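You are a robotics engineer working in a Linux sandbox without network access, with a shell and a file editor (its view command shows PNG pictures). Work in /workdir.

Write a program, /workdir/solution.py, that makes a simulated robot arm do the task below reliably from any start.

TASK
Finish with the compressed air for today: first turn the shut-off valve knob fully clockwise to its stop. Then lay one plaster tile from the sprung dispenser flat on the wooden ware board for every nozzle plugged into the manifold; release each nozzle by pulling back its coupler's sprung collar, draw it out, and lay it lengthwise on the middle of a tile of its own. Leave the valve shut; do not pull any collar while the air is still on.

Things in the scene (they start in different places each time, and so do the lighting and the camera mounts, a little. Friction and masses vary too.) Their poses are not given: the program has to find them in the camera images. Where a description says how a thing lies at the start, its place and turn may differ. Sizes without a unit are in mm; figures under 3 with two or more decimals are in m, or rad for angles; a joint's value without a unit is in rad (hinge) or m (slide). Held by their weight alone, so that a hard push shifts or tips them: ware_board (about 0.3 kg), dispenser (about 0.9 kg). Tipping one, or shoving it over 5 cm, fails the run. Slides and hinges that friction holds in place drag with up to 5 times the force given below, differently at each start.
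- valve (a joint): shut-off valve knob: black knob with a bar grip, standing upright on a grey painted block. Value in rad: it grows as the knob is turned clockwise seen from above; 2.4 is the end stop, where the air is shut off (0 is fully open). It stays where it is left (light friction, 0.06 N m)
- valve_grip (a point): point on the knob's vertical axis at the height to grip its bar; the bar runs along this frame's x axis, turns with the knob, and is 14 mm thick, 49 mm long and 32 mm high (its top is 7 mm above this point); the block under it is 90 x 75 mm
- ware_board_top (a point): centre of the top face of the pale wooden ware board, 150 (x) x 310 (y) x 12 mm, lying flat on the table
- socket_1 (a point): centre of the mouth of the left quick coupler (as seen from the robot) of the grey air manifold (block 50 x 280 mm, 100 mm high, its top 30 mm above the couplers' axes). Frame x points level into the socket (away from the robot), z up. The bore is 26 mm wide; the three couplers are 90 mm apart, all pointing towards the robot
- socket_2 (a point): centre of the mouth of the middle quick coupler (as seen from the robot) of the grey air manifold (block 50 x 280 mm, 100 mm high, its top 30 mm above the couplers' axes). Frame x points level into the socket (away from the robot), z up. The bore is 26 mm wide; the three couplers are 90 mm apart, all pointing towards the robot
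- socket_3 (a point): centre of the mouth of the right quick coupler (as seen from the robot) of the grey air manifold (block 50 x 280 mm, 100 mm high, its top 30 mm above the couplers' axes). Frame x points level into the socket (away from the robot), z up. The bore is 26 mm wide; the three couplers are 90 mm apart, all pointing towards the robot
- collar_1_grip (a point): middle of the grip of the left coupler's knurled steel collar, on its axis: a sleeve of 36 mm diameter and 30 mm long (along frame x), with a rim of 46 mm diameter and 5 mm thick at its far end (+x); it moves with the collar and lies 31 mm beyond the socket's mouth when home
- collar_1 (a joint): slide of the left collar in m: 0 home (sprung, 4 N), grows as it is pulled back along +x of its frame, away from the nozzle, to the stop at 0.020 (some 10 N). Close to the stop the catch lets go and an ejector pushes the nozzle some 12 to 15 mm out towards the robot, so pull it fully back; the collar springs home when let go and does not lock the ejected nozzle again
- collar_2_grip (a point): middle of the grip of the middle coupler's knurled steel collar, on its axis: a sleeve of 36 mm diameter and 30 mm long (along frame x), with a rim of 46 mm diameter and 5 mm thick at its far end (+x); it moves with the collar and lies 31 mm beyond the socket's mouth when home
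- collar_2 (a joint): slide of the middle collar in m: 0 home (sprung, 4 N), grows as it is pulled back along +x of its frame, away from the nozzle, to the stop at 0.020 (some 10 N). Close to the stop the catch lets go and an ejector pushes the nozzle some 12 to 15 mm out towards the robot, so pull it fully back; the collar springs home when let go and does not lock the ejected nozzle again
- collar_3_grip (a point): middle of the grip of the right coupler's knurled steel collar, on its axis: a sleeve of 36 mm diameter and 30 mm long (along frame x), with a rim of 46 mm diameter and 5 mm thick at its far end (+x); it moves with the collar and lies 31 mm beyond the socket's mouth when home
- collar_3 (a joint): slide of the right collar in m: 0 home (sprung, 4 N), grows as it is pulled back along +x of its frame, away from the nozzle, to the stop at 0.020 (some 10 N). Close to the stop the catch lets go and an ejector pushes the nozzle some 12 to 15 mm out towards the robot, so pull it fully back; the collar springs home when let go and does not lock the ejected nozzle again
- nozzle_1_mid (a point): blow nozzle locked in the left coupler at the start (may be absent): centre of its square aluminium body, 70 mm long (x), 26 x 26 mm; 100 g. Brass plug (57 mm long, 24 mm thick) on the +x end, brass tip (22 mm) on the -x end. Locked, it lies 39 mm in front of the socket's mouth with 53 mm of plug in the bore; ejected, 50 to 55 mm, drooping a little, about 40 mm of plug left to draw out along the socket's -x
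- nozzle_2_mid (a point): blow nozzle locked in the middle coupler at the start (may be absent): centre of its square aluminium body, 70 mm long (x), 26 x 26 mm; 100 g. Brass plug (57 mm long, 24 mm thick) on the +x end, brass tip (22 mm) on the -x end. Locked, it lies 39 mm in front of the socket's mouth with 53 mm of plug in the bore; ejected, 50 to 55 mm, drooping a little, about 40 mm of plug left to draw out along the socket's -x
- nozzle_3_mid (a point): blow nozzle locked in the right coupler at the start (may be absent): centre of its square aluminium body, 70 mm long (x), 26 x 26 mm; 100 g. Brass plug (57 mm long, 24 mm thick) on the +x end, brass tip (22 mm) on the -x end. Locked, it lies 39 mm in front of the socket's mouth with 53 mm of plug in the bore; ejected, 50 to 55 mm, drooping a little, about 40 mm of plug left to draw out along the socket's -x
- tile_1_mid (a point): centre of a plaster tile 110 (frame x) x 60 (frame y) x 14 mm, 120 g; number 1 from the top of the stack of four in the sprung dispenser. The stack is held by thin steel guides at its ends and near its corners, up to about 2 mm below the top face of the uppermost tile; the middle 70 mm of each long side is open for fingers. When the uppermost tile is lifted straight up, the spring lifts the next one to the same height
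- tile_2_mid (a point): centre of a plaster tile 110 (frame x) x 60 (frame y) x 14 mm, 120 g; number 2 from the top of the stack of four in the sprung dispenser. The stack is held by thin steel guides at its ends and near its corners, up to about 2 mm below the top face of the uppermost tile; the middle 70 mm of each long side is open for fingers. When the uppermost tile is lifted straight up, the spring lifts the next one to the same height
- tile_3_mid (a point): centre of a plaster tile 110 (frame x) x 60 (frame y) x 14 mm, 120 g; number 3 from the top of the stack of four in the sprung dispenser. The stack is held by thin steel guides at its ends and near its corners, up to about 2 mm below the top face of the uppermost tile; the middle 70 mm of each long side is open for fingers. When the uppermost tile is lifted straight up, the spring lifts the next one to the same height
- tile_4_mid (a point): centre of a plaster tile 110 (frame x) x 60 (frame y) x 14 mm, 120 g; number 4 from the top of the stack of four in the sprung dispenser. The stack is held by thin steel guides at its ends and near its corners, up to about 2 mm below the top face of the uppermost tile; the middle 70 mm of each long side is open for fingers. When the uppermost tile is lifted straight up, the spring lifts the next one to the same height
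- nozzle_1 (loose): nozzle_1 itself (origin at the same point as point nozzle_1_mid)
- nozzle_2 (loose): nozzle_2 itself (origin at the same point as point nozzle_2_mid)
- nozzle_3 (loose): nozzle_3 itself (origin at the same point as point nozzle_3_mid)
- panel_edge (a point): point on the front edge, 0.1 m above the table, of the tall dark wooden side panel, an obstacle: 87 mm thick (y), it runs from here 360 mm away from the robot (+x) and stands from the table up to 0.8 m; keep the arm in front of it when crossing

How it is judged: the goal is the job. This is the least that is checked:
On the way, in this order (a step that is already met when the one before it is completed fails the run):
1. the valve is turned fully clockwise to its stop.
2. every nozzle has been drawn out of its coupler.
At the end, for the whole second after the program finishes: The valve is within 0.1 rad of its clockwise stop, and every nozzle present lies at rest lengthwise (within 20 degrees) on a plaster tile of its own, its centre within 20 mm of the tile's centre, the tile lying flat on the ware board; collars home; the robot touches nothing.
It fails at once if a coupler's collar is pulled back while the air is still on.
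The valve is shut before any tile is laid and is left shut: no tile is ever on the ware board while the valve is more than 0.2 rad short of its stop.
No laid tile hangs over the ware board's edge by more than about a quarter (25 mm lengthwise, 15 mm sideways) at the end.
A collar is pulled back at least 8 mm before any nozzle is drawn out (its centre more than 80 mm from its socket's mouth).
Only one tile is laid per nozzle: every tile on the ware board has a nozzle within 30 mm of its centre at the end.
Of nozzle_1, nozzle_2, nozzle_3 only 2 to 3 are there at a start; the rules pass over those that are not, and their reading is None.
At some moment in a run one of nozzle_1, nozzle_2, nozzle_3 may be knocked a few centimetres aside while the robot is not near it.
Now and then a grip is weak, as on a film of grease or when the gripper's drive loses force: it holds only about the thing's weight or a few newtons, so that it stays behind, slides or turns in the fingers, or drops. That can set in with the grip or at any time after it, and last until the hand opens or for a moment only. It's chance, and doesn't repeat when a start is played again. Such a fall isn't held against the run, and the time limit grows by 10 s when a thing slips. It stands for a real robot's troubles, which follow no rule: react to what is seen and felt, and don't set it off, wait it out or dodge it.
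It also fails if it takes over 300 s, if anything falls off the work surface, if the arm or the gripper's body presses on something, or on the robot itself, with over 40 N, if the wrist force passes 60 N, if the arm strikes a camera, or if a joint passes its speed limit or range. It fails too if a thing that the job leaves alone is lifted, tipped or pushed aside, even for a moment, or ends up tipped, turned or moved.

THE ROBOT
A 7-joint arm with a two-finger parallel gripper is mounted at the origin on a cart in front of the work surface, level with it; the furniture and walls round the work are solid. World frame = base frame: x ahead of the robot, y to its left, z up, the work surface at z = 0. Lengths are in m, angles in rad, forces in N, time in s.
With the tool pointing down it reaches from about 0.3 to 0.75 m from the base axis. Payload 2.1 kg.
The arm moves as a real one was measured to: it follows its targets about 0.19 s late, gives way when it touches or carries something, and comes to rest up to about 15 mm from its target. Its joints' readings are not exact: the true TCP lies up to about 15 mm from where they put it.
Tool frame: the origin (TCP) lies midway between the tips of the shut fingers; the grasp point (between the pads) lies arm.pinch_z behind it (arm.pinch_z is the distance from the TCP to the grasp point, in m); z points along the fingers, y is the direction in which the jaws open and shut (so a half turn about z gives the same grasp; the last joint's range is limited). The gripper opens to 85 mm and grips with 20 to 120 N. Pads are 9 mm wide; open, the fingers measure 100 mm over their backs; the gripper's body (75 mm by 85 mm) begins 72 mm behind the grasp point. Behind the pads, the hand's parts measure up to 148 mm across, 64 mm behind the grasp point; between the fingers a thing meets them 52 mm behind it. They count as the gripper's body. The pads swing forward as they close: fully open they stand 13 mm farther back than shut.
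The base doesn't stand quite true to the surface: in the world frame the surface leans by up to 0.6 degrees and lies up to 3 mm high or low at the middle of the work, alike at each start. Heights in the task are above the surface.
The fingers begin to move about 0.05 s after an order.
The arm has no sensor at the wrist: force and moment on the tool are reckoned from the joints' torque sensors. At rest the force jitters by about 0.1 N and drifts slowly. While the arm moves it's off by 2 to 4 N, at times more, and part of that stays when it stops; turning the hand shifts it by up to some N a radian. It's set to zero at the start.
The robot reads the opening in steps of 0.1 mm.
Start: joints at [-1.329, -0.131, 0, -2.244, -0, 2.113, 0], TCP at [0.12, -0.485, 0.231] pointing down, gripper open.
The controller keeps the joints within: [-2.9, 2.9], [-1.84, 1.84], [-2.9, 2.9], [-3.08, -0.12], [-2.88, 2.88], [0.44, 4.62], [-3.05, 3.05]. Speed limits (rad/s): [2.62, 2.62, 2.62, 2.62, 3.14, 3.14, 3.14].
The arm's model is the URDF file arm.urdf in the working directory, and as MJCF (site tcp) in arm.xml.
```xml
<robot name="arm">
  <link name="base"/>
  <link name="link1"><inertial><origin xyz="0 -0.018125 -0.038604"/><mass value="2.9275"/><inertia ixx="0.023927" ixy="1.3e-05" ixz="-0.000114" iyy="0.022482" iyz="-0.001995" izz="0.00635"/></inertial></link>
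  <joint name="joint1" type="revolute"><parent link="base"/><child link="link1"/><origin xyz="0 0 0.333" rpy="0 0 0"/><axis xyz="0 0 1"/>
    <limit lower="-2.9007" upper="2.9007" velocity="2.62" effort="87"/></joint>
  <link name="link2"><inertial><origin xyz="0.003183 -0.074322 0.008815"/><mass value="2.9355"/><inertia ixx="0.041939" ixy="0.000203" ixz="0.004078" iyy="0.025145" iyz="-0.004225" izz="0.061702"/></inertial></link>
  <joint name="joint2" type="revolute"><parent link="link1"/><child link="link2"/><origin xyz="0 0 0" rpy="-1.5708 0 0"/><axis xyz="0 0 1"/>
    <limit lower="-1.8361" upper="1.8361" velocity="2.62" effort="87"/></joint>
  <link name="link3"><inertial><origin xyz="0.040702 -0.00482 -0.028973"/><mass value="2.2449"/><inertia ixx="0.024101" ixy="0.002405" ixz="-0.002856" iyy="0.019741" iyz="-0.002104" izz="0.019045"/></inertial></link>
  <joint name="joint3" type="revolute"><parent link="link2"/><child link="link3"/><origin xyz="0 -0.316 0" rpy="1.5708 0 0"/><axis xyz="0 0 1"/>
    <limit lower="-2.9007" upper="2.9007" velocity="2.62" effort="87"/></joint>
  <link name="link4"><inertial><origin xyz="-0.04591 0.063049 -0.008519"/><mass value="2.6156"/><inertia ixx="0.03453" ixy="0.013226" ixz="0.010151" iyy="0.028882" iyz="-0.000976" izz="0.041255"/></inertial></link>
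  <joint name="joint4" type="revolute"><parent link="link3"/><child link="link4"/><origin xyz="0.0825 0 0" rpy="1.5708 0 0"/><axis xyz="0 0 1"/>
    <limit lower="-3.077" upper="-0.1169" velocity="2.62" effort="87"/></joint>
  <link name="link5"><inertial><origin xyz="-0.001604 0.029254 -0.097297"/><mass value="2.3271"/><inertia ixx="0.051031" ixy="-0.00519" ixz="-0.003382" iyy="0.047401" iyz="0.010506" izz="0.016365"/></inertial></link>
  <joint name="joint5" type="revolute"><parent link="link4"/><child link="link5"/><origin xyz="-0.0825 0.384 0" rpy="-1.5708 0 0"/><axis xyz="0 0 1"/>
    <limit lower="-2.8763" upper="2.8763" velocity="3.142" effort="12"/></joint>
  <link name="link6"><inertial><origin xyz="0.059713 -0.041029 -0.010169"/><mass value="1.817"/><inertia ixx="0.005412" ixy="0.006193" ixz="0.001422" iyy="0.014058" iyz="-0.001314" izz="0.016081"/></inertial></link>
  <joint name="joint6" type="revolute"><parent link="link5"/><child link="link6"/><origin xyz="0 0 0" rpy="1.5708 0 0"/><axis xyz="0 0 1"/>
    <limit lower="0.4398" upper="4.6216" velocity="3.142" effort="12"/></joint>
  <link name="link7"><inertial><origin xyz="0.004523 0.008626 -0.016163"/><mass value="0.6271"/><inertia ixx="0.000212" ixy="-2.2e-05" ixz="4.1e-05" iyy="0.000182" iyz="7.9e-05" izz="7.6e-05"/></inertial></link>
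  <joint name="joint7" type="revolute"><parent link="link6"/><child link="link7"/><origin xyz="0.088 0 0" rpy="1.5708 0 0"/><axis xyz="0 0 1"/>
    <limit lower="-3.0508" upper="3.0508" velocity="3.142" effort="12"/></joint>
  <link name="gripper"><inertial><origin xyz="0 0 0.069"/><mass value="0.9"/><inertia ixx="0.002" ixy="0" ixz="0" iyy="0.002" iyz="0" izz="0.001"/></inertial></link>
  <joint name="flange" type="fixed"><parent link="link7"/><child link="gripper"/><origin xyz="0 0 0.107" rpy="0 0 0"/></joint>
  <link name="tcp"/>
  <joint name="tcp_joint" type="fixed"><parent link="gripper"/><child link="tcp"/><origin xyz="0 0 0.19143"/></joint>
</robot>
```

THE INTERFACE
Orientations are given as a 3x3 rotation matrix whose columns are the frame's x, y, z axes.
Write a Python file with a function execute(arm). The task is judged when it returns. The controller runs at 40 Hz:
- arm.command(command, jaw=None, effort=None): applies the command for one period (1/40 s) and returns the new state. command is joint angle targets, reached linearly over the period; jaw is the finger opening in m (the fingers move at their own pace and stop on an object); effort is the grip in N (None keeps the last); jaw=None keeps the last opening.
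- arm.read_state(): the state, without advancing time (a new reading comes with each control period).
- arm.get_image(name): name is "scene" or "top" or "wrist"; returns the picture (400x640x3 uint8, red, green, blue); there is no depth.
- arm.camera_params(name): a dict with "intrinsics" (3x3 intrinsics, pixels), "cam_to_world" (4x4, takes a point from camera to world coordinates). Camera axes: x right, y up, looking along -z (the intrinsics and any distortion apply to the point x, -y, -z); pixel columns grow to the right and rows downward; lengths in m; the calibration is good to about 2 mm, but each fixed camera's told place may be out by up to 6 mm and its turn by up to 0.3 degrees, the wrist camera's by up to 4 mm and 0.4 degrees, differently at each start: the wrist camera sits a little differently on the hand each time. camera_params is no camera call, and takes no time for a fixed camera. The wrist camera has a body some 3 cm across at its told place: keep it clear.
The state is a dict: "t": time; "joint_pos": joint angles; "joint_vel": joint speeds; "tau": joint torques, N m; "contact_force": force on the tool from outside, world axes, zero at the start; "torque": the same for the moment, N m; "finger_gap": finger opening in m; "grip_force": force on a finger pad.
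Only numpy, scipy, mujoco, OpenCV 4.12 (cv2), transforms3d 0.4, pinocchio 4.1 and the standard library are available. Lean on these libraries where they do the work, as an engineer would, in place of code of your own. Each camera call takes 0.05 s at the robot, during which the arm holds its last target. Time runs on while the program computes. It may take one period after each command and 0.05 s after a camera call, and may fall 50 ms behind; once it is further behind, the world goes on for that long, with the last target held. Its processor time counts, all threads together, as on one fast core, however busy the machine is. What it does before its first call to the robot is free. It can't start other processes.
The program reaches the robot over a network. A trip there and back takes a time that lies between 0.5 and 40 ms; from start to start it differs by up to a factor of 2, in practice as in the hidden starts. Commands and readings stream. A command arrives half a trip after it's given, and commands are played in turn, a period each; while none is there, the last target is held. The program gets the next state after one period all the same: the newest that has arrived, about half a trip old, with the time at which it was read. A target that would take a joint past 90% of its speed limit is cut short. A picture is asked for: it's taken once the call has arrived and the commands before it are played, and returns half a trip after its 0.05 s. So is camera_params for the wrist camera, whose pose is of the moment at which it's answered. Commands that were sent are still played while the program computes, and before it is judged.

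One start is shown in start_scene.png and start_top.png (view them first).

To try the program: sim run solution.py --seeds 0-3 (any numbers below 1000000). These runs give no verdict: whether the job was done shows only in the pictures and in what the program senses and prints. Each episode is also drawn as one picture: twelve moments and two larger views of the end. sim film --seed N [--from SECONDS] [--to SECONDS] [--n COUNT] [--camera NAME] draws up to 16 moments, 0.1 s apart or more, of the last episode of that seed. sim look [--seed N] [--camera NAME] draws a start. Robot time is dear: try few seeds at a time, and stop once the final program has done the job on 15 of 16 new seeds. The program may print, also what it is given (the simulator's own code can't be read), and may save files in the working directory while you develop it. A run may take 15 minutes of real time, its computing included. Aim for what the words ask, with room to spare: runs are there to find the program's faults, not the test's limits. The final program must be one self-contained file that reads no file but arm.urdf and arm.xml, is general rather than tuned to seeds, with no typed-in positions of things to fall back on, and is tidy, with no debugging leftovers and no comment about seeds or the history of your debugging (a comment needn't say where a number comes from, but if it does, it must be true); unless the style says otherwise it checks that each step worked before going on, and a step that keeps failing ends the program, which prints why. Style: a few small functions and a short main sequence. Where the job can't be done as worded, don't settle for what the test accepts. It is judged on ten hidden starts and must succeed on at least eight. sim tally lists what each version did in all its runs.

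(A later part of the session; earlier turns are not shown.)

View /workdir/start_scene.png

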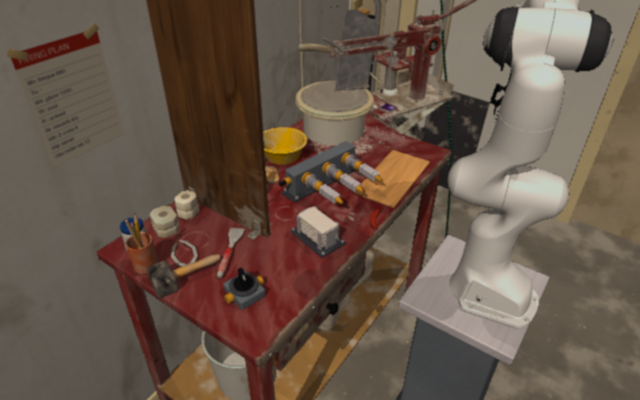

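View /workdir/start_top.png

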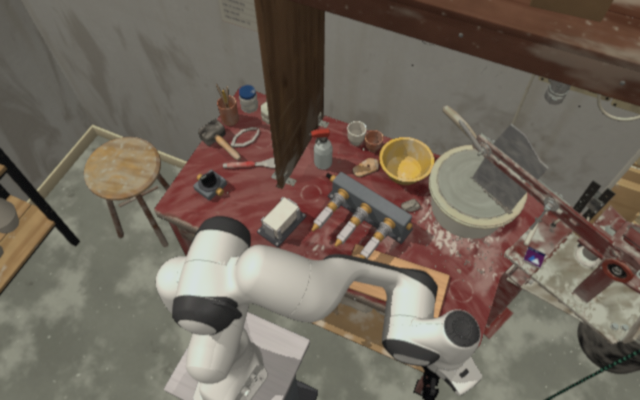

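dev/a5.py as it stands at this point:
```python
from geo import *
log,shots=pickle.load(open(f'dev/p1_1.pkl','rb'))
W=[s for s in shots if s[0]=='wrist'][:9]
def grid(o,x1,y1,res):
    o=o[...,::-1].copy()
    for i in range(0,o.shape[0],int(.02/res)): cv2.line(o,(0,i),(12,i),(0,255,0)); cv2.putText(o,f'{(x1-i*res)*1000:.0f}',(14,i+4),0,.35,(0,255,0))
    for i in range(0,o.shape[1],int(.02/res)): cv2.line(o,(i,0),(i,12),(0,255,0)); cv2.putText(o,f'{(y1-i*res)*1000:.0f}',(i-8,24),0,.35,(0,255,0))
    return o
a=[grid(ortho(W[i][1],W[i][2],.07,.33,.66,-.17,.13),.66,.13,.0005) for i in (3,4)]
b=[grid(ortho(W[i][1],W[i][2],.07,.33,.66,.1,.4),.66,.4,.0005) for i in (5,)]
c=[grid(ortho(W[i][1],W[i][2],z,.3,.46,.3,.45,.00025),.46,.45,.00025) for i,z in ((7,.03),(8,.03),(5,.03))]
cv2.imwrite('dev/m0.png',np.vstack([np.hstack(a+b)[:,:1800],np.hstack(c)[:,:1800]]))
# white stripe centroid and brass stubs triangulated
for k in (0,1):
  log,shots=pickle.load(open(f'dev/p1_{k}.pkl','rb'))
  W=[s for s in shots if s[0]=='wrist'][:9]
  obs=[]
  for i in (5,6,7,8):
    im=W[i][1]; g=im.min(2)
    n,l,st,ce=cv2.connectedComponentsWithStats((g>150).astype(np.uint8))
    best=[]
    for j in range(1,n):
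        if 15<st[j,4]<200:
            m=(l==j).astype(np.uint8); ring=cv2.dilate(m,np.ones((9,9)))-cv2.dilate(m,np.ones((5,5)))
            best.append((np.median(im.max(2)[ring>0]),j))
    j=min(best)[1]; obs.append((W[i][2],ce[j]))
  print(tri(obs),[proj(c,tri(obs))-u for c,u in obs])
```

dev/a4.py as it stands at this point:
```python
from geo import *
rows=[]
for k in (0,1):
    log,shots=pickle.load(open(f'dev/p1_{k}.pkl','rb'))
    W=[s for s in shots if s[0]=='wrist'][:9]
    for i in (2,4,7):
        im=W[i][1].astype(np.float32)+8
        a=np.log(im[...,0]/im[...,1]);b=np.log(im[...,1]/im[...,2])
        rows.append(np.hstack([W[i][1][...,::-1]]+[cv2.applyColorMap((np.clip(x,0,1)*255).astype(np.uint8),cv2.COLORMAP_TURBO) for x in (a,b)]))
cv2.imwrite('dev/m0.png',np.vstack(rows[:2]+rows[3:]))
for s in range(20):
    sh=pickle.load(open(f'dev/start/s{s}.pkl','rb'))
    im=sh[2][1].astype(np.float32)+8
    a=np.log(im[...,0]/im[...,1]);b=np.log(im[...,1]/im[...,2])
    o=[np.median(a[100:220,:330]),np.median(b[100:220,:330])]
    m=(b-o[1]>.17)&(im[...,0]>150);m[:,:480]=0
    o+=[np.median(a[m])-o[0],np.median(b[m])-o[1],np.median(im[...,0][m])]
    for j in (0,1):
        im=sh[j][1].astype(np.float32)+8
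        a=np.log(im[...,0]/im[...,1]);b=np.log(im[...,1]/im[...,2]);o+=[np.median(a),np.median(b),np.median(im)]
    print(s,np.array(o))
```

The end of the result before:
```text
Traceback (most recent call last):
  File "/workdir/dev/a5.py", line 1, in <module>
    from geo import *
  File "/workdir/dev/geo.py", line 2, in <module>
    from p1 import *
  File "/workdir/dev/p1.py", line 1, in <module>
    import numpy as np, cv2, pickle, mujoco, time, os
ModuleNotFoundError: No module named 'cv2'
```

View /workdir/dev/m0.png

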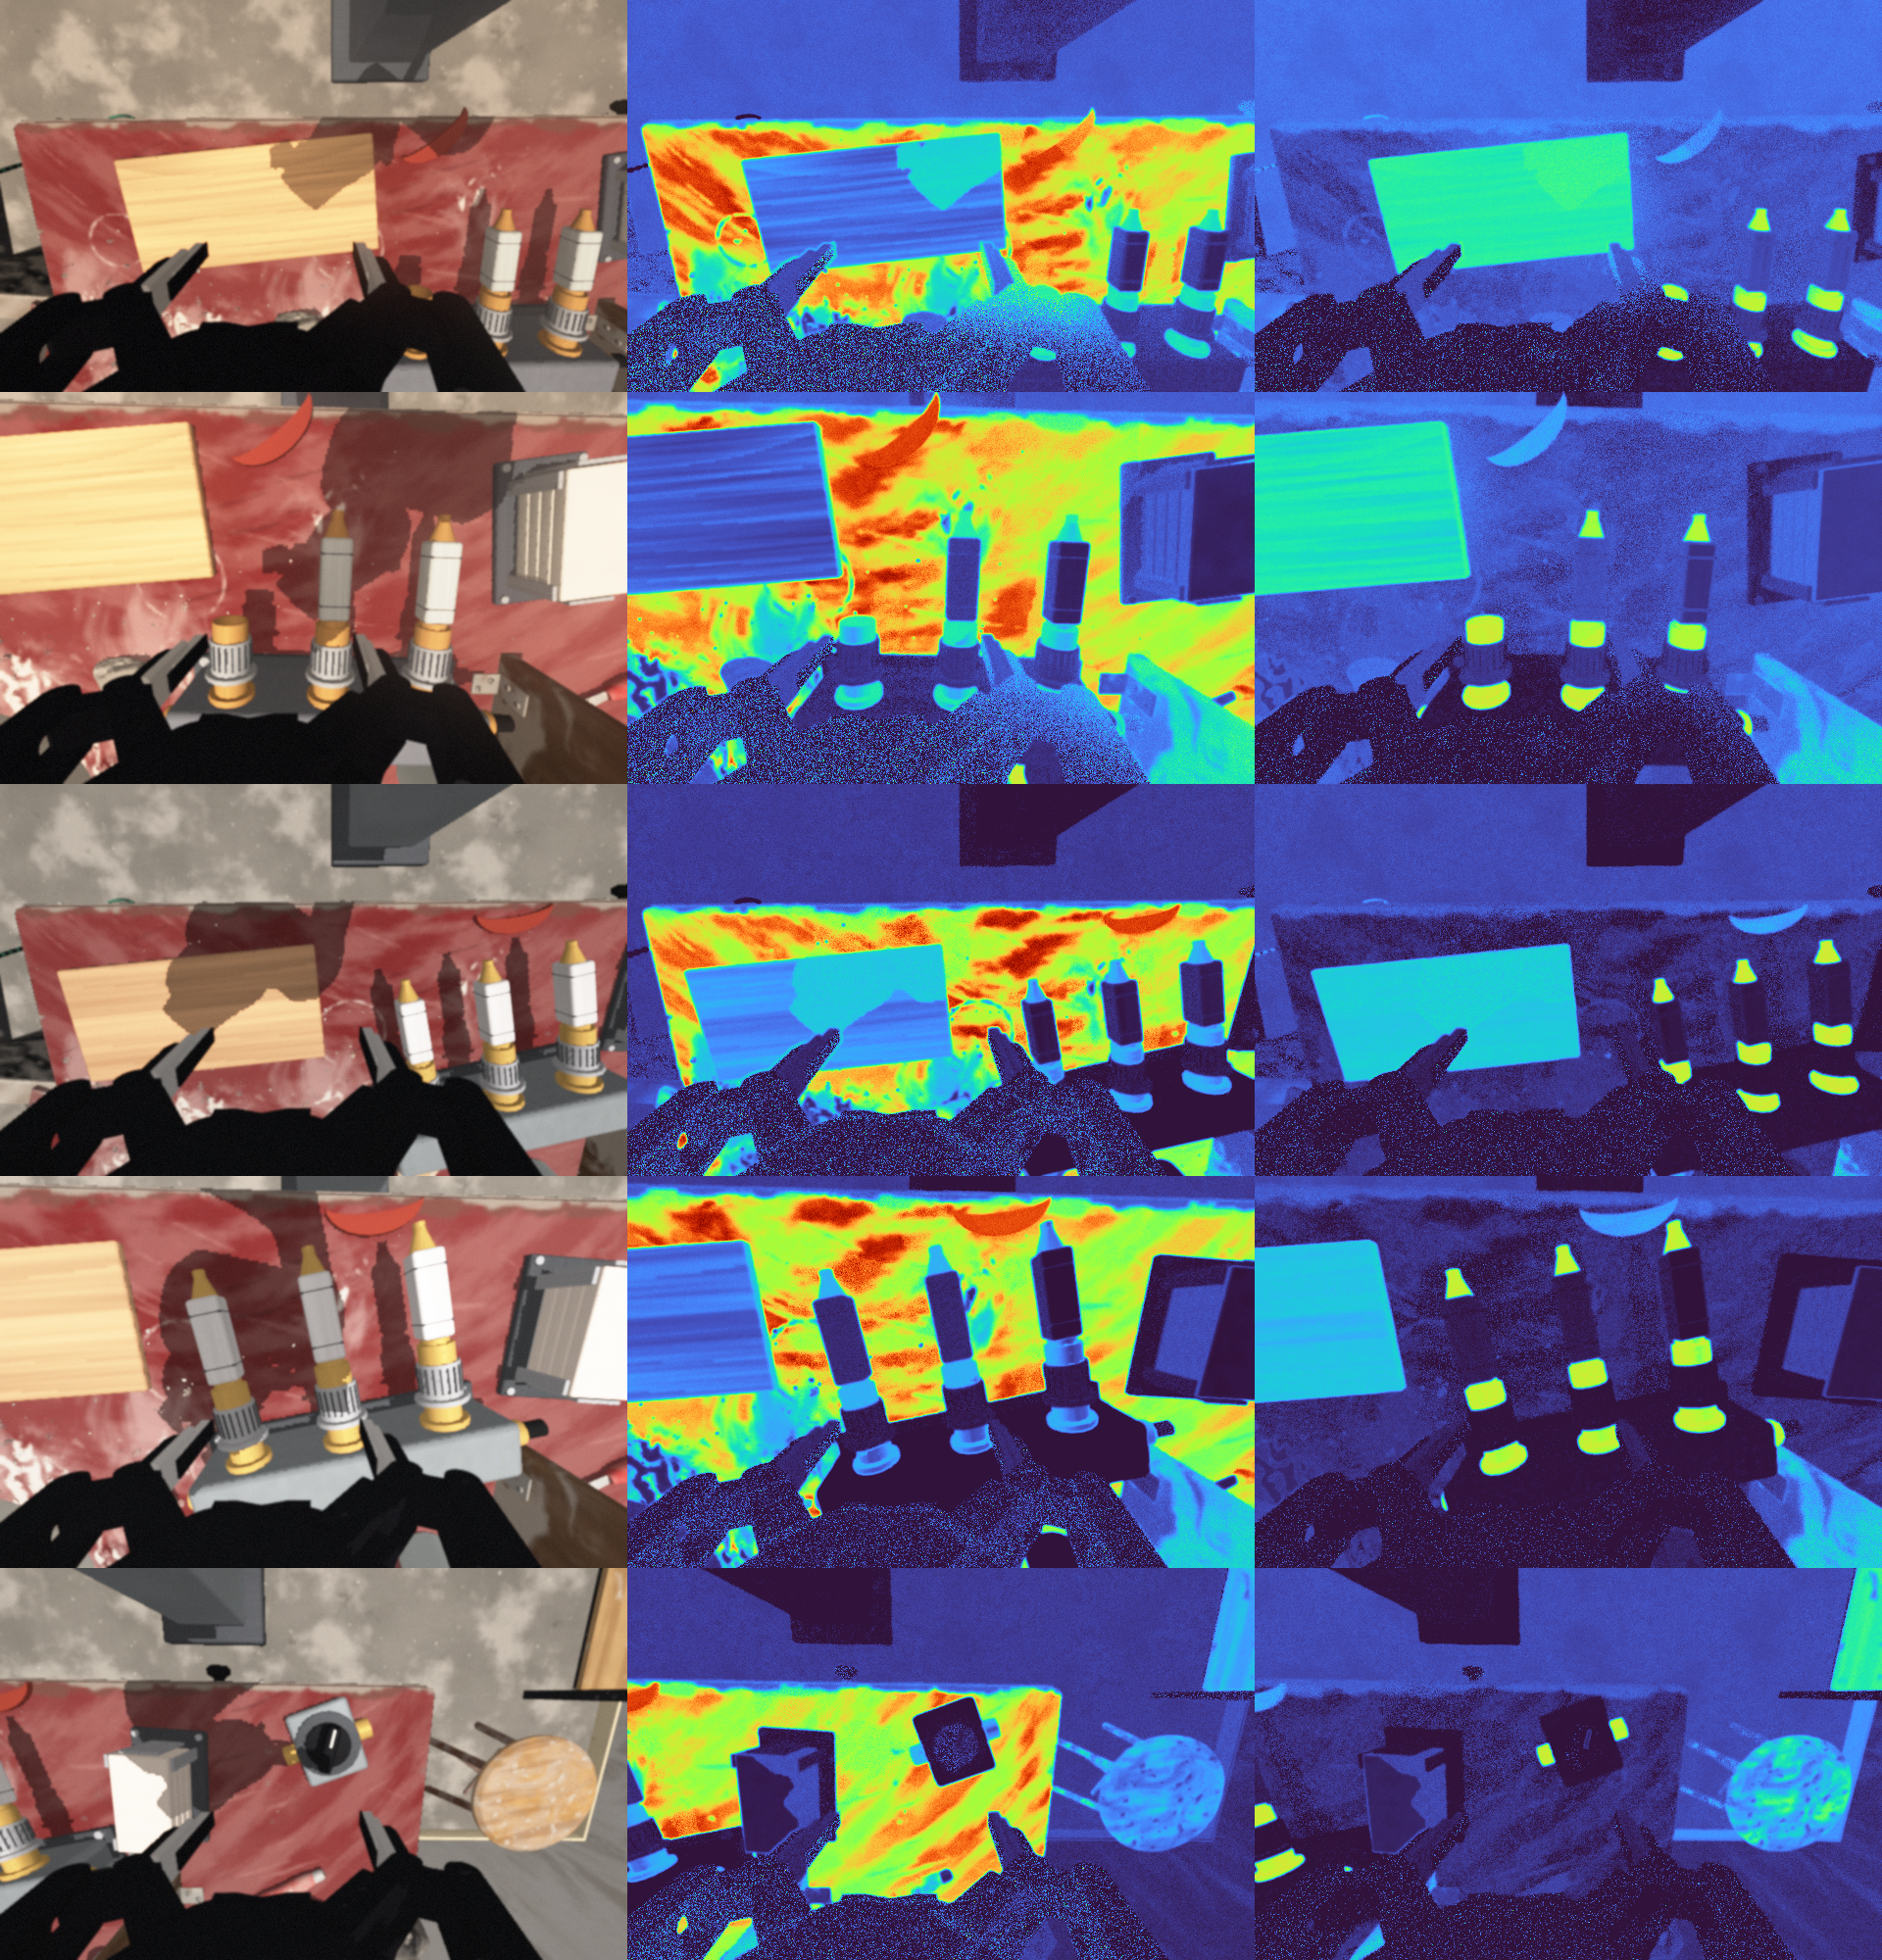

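```bash
cd /workdir; python dev/a5.py
```

View /workdir/dev/m0.png

```text
[0.319 0.262 0.415] [array([-441.362,   -4.881]), array([-141.986, -170.279]), array([586.61 ,  73.226]), array([-445.813,  -43.47 ])]
[0.311 0.26  0.439] [array([-247.204,  -74.284]), array([ -83.792, -152.395]), array([369.98 ,  94.853]), array([-316.187,   -2.272])]
```

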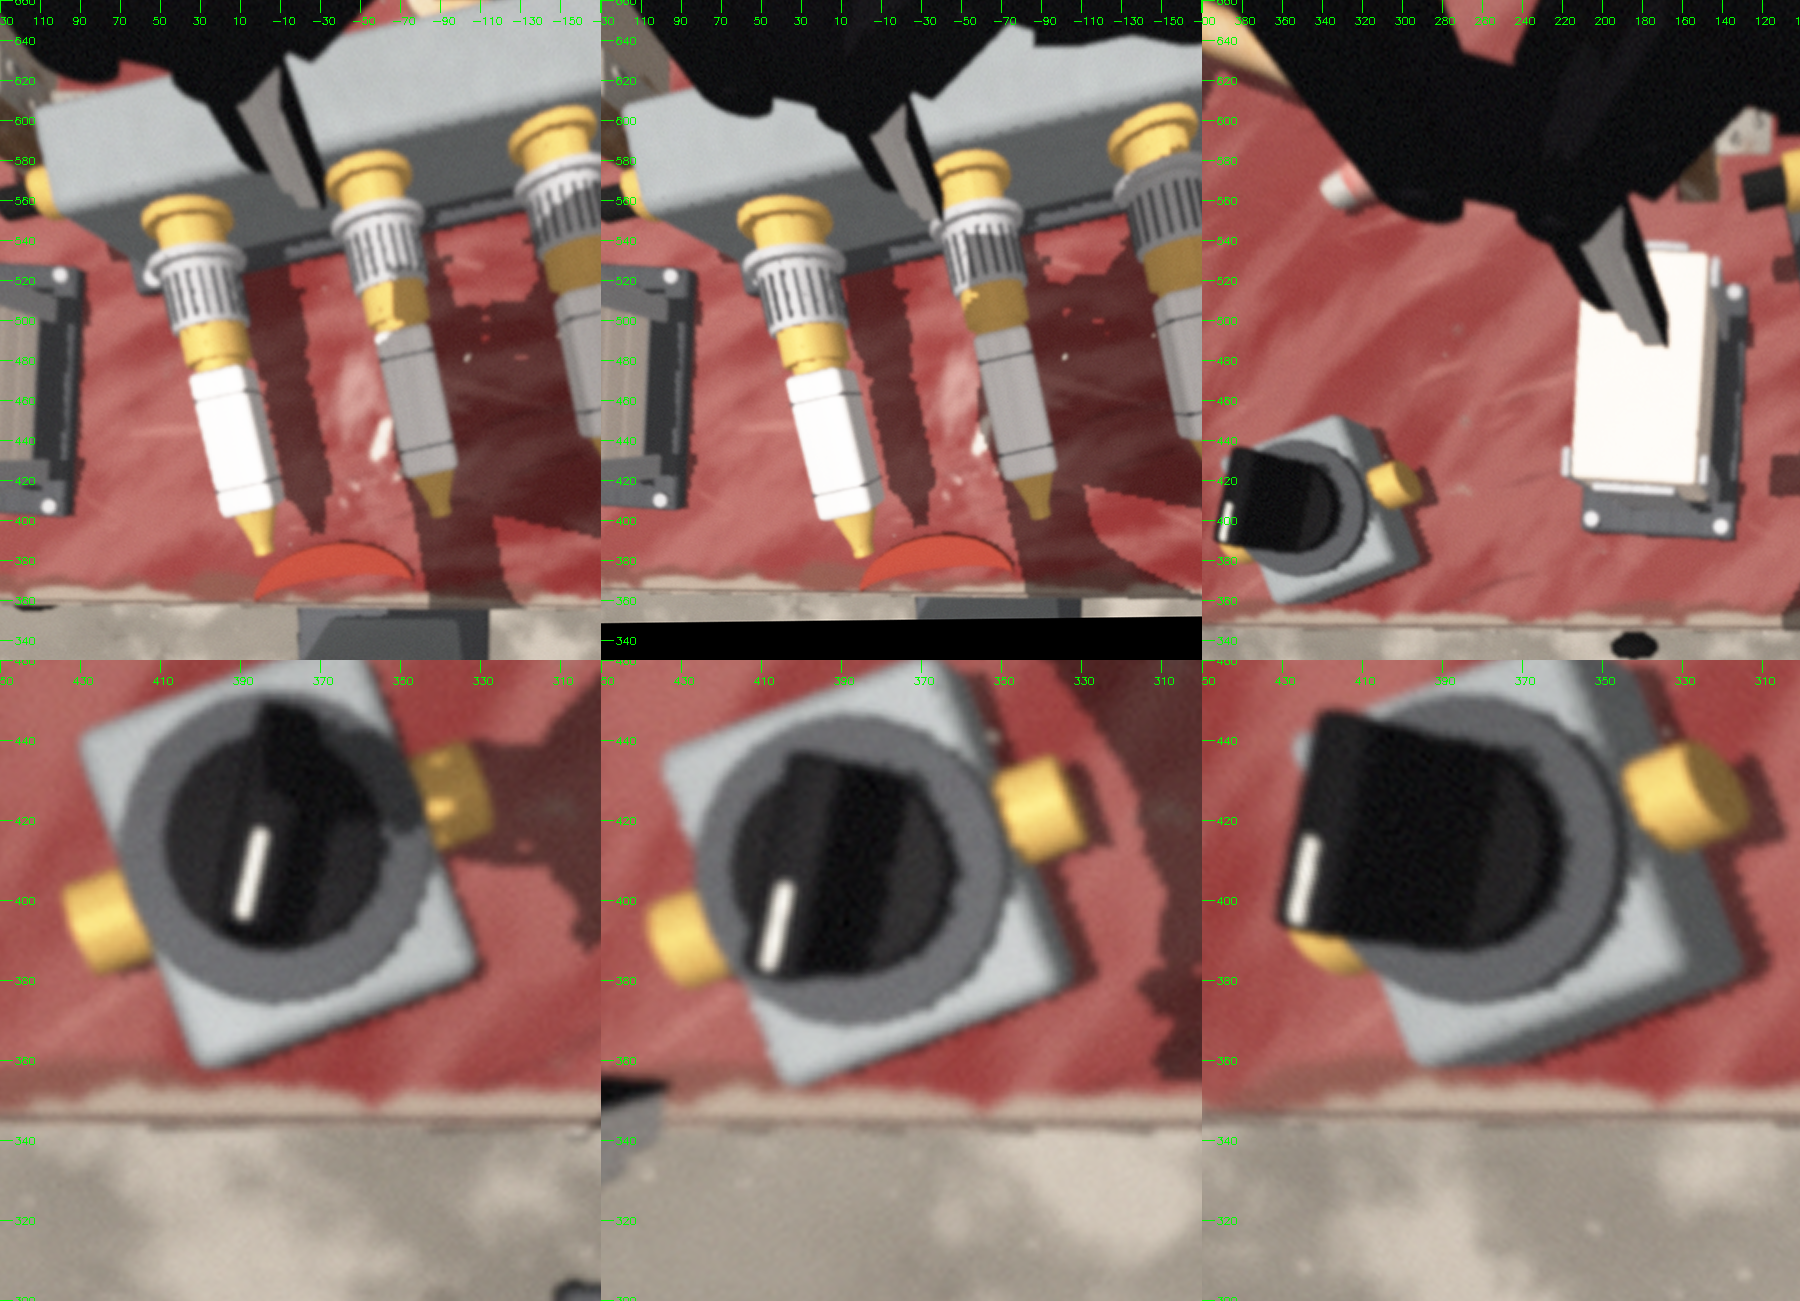

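```bash
cd /workdir; cat > dev/vis.py <<'E'
import itertools
import cv2
import numpy as np
from scipy.optimize import least_squares
from scipy.ndimage import map_coordinates
from scipy.spatial.transform import Rotation

cv2.setNumThreads(1)
MM = 0.001
CIRCLE = np.linspace(0, 2 * np.pi, 20, endpoint=False)


def box(x, y, z):
    return MM * np.array(list(itertools.product(x, y, z)), float)


def rod(axis, ends, radii, centre=(0, 0, 0)):
    rings = [np.c_[np.full(20, e), r * np.cos(CIRCLE), r * np.sin(CIRCLE)] for e, r in zip(ends, radii)]
    return MM * (np.roll(np.vstack(rings), axis, axis=1) + centre)


def moved(model, *shift):
    return [(colour, points + shift) for colour, points in model]


BOARD = [("wood", box((-75, 75), (-155, 155), (-12, 0)))]
TILE = [("pale", box((-55, 55), (-30, 30), (-14, 0)))]
TILE_TOP = [("pale", box((-55, 55), (-30, 30), (0,)))]
STACK = [("pale", box((-55, 55), (-30, 30), (-50, 0))), ("grey", box((-66, 66), (-44, 44), (-78, -70)))]
NOZZLE_FRONT = [("pale", box((-35, 35), (-13, 13), (-13, 13))), ("brass", rod(0, (-57, -35), (3.5, 10)))]
NOZZLE = NOZZLE_FRONT + [("brass", rod(0, (35, 92), (12, 12)))]
COUPLER = [("brass", rod(0, (0, 16), (16, 16))), ("grey", rod(0, (16, 46), (18, 18))),
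           ("grey", rod(0, (43, 48), (23, 23))), ("brass", rod(0, (48, 70), (16, 16))),
           ("brass", rod(0, (70, 76), (22, 22)))]
COUPLERS = [part for y in (0.09, 0, -0.09) for part in moved(COUPLER, 0, y, 0)]
MANIFOLD = COUPLERS + [("grey", box((76, 126), (-140, 140), (-70, 30)))]
VALVE = [("grey", box((-45, 45), (-37.5, 37.5), (-74, -44))), ("dark", rod(2, (-42, -32), (27, 27))),
         ("brass", rod(1, (37.5, 54), (11, 11), (0, 0, -59))), ("brass", rod(1, (-54, -37.5), (11, 11), (0, 0, -59)))]
POINTER = [("pale", box((2, 22), (-1.7, 1.7), (0,))), ("dark", box((-24.5, 24.5), (-7, 7), (-32, 0)))]


def spin(yaw):
    return Rotation.from_euler("z", yaw).as_matrix()


def to_world(pose, points):
    return np.asarray(points) @ spin(pose[3]).T + pose[:3]


def ramp(value, low, high):
    return np.clip((value - low) / (high - low), 0, 1)


class View:
    def __init__(self, image, intrinsics, cam_to_world):
        self.rgb = image.astype(np.float32)
        self.eye = cam_to_world[:3, 3]
        self.lens = intrinsics @ (cam_to_world[:3, :3] * [1, -1, -1]).T
        r, g, b = cv2.split(cv2.GaussianBlur(self.rgb, (0, 0), 0.7) + 8)
        red, yellow = np.log(r / g), np.log(g / b)
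        neutral = ramp(red, 0.35, 0.15) * ramp(yellow, 0.3, 0.18)
        dark = ramp(np.maximum(r, g), 80, 50) * ramp(red, 0.45, 0.25)
        self.maps = dict(
            grey=neutral * ramp(g, 40, 65), pale=neutral * ramp(g, 80, 150), dark=dark,
            wood=ramp(yellow, 0.15, 0.28) * ramp(r, 80, 120), brass=ramp(yellow, 0.2, 0.55) * ramp(r, 70, 110),
            brown=ramp(yellow, 0.1, 0.2) * ramp(r, 130, 100))

    def project(self, points):
        ray = (points - self.eye) @ self.lens.T
        return (ray[..., :2] / ray[..., 2:]).astype(np.float32)

    def sample(self, layer, pixels):
        return cv2.remap(layer, pixels.astype(np.float32), None, cv2.INTER_LINEAR)

    def far_to_near(self, model, pose):
        return sorted(model, key=lambda part: -np.linalg.norm(to_world(pose, part[1].mean(0)) - self.eye))


def stencils(view, model, pose, half, step):
    """Per colour, weights that reward it inside the model's outline and punish it just outside."""
    names = sorted({colour for colour, _ in model})
    label = np.full((2 * half + 1,) * 2, -1, np.int8)
    for colour, points in view.far_to_near(model, pose):
        rays = to_world(pose, points) - view.eye
        flat = view.eye[:2] + rays[:, :2] * (pose[2] - view.eye[2]) / rays[:, 2:] - pose[:2]
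        hull = cv2.convexHull(np.int32(16 * (flat / step + half)))
        cv2.fillConvexPoly(label, hull, names.index(colour), shift=4)
    for i, colour in enumerate(names):
        inside = np.float32(label == i)
        ring = cv2.dilate(inside, np.ones((7, 7))) - inside
        yield colour, (inside / max(inside.sum(), 1) - ring / max(ring.sum(), 1)) / len(names)


def search(views, model, guess, reach, turn, step=0.002):
    size = max(np.linalg.norm(points, axis=1).max() for _, points in model)
    half = int(1.2 * size / step) + 4
    nx, ny = (np.broadcast_to(reach, 2) / step).astype(int)
    x, y = np.meshgrid(np.arange(-nx - half, nx + half + 1), np.arange(-ny - half, ny + half + 1))
    plane = guess[:3] + step * np.dstack([x, y, 0 * x])
    turns = np.linspace(-turn, turn, 2 * int(turn / 0.09) + 1)
    score = np.zeros((len(turns), 2 * ny + 1, 2 * nx + 1))
    for view in views:
        pixels = view.project(plane)
        flat = {colour: view.sample(view.maps[colour], pixels) for colour, _ in model}
        for i, yaw in enumerate(turns):
            for colour, weights in stencils(view, model, guess + [0, 0, 0, yaw], half, step):
                score[i] += cv2.matchTemplate(flat[colour], weights, cv2.TM_CCORR) / len(views)
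    i, row, column = np.unravel_index(score.argmax(), score.shape)
    return guess + [(column - nx) * step, (row - ny) * step, 0, turns[i]], score.max()


def outline(view, model, pose):
    """Per part, points (model frame) and outward pixel normals along its visible outline."""
    covered = np.zeros(view.rgb.shape[:2], np.uint8)
    for colour, points in view.far_to_near(model, pose)[::-1]:
        pixels = view.project(to_world(pose, points))
        hull = cv2.convexHull(pixels, returnPoints=False).ravel()
        spots, normals = [], []
        for a, b in zip(hull, np.roll(hull, -1)):
            side = pixels[b] - pixels[a]
            length = np.linalg.norm(side) + 1e-6
            count = int(length / 2) + 1
            spots += [points[a] + (points[b] - points[a]) * (k + 0.5) / count for k in range(count)]
            normals += [[side[1] / length, -side[0] / length]] * count
        spots, normals = np.array(spots), np.array(normals)
        free = view.sample(covered, view.project(to_world(pose, spots))[None])[0] == 0
        cv2.fillConvexPoly(covered, np.int32(pixels[hull].round()), 1)
        if free.any():
            yield colour, spots[free], normals[free]


def edges(view, model, pose, span):
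    """The picture's edges within span pixels of the outline: model point, normal, pixel, strength."""
    offsets = np.arange(-span - 2, span + 2.1, 0.5)
    found = []
    for colour, spots, normals in outline(view, model, pose):
        start = view.project(to_world(pose, spots))
        lines = start[:, None] + offsets[:, None] * normals[:, None]
        rgb, member = view.sample(view.rgb, lines), view.sample(view.maps[colour], lines)
        leaving = np.clip(member[:, :-8] - member[:, 8:], 0, 1)
        slope = np.linalg.norm(rgb[:, 2:-6] - rgb[:, 6:-2], axis=2) * np.minimum(leaving, 0.25)
        peak = slope.argmax(1)
        top = np.maximum(slope - 0.6 * slope.max(1, keepdims=True), 0) + 1e-9
        top *= abs(np.arange(slope.shape[1]) - peak[:, None]) <= 3
        shift = top @ offsets[4:-4] / top.sum(1)
        strength = ramp(leaving[np.arange(len(peak)), peak], 0.1, 0.4)
        found.append((spots, normals, start + shift[:, None] * normals, strength))
    return [np.concatenate(column) for column in zip(*found)]


def refine(view, model, guess, slack=(0.02, 0.02, 0.02, 0.3)):
    pose = guess
    for span in (6, 4, 2.5, 2):
        spots, normals, pixels, strength = edges(view, model, pose, span)

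        def misfit(p):
            across = ((view.project(to_world(p, spots)) - pixels) * normals).sum(1)
            return np.r_[strength * across, (p - guess) / slack]
        pose = least_squares(misfit, pose, loss="cauchy", f_scale=span / 4, x_scale=slack).x
    return pose, np.mean(strength * (abs(misfit(pose)[:-4]) < 1))
E
sed -i 's/        return (ray\[..., :2\] \/ ray\[..., 2:\]).astype(np.float32)/        return ray[..., :2] \/ ray[..., 2:]/; s/hull = cv2.convexHull(pixels, returnPoints/hull = cv2.convexHull(np.float32(pixels), returnPoints/' dev/vis.py
cat > dev/t1.py <<'E'
from vis import *
import pickle,time
np.set_printoptions(precision=3, suppress=True,linewidth=200)
def mk(s): return View(s[1],s[2]['intrinsics'],s[2]['cam_to_world'])
def draw(im,v,model,pose,k=1,col=(0,255,0)):
    for c,sp,n in outline(v,model,pose):
        for p in v.project(to_world(pose,sp)): cv2.circle(im,tuple(np.int32((p+.5)*k)),0,col,-1)
if __name__=='__main__':
  ims=[]
  for s in range(20):
    sh=pickle.load(open(f'dev/start/s{s}.pkl','rb')); V=[mk(x) for x in sh[:2]]
    im=cv2.resize(sh[1][1],None,fx=2,fy=2); t=time.time(); o=[]
    for m,z,turn in ((VALVE,.074,1.57),(STACK,.078,1.57),(MANIFOLD,.07,.8),(BOARD,.012,1.57)):
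        p,sc=search(V,m,np.array([.5,0,z,0]),(.2,.55),turn,.004); o.append(f'{p[[0,1,3]]} {sc:.2f}'); draw(im,V[1],m,p,2)
    print(s,*o,round(time.time()-t,1))
    ims.append(im[280:640,340:940,::-1])
  cv2.imwrite('dev/m0.png',np.vstack([np.hstack(ims[4*r:4*r+4]) for r in range(5)]))
E
python dev/t1.py
```

View /workdir/dev/m0.png

```text
0 [0.4   0.36  0.462] 0.50 [ 0.456  0.176 -0.092] 0.44 [ 0.48  -0.068  0.2  ] 0.47 [ 0.46  -0.416  0.092] 0.60 0.9
1 [ 0.44   0.324 -0.369] 0.56 [0.448 0.164 0.185] 0.47 [ 0.524 -0.052  0.   ] 0.58 [ 0.44  -0.332  0.092] 0.58 0.9
2 [0.436 0.432 0.092] 0.54 [ 0.44   0.252 -0.092] 0.44 [ 0.54  -0.068  0.   ] 0.48 [ 0.476 -0.372  0.092] 0.59 0.8
3 [ 0.484  0.304 -0.185] 0.60 [ 0.444  0.096 -0.369] 0.56 [ 0.504 -0.096 -0.1  ] 0.54 [ 0.564 -0.432  0.   ] 0.78 0.9
4 [0.484 0.412 0.092] 0.57 [0.452 0.12  0.   ] 0.54 [ 0.596 -0.116 -0.4  ] 0.51 [ 0.464 -0.356  0.092] 0.62 0.9
5 [ 0.412  0.188 -0.092] 0.55 [ 0.444  0.34  -0.092] 0.44 [ 0.496 -0.048 -0.5  ] 0.49 [ 0.572 -0.44   0.   ] 0.66 0.8
6 [ 0.516  0.14  -0.092] 0.51 [0.464 0.38  0.462] 0.41 [ 0.524 -0.02  -0.2  ] 0.51 [ 0.456 -0.344 -0.092] 0.57 0.8
7 [0.524 0.26  0.646] 0.55 [ 0.472  0.12  -0.277] 0.53 [ 0.508 -0.132 -0.1  ] 0.51 [ 0.444 -0.288  0.092] 0.50 0.8
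8 [ 0.444  0.08  -0.369] 0.55 [ 0.456  0.36  -0.092] 0.43 [ 0.468 -0.076  0.   ] 0.56 [ 0.496 -0.44  -0.092] 0.58 0.9
9 [0.492 0.24  0.739] 0.58 [ 0.484  0.404 -0.277] 0.40 [ 0.54 -0.06  0.1 ] 0.52 [ 0.492 -0.28   0.   ] 0.60 0.9
10 [ 0.464  0.416 -0.092] 0.50 [0.468 0.272 0.369] 0.48 [ 0.484 -0.084  0.2  ] 0.63 [ 0.468 -0.408  0.092] 0.66 0.7
11 [ 0.48   0.12  -0.369] 0.59 [ 0.496  0.252 -0.277] 0.44 [ 0.476 -0.08   0.   ] 0.53 [ 0.492 -0.424  0.   ] 0.71 0.9
12 [ 0.46   0.408 -0.092] 0.48 [ 0.468  0.228 -0.185] 0.44 [ 0.528 -0.088 -0.2  ] 0.52 [ 0.54  -0.444  0.   ] 0.81 0.8
13 [ 0.492  0.272 -0.369] 0.51 [0.508 0.08  0.   ] 0.50 [ 0.532 -0.108 -0.1  ] 0.50 [ 0.448 -0.364  0.   ] 0.60 0.8
14 [ 0.436  0.4   -0.092] 0.51 [0.472 0.248 0.739] 0.46 [ 0.496 -0.048  0.   ] 0.60 [ 0.444 -0.44   0.   ] 0.66 0.8
15 [0.48  0.152 0.   ] 0.50 [0.432 0.4   0.462] 0.36 [ 0.508 -0.076 -0.1  ] 0.56 [ 0.496 -0.42   0.   ] 0.76 0.8
16 [0.408 0.328 0.   ] 0.59 [0.452 0.204 0.554] 0.46 [ 0.484  0.    -0.3  ] 0.57 [ 0.508 -0.404  0.   ] 0.77 0.7
17 [ 0.452  0.176 -0.277] 0.59 [ 0.448  0.312 -0.277] 0.43 [ 0.536 -0.048  0.   ] 0.52 [ 0.472 -0.32   0.   ] 0.63 0.8
18 [0.416 0.188 0.185] 0.53 [0.444 0.38  0.462] 0.42 [ 0.492 -0.016 -0.3  ] 0.61 [ 0.556 -0.432  0.092] 0.82 0.7
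19 [ 0.508  0.2   -0.092] 0.54 [ 0.456  0.36  -0.185] 0.41 [ 0.476 -0.064 -0.2  ] 0.56 [ 0.52  -0.436  0.   ] 0.79 0.7
```

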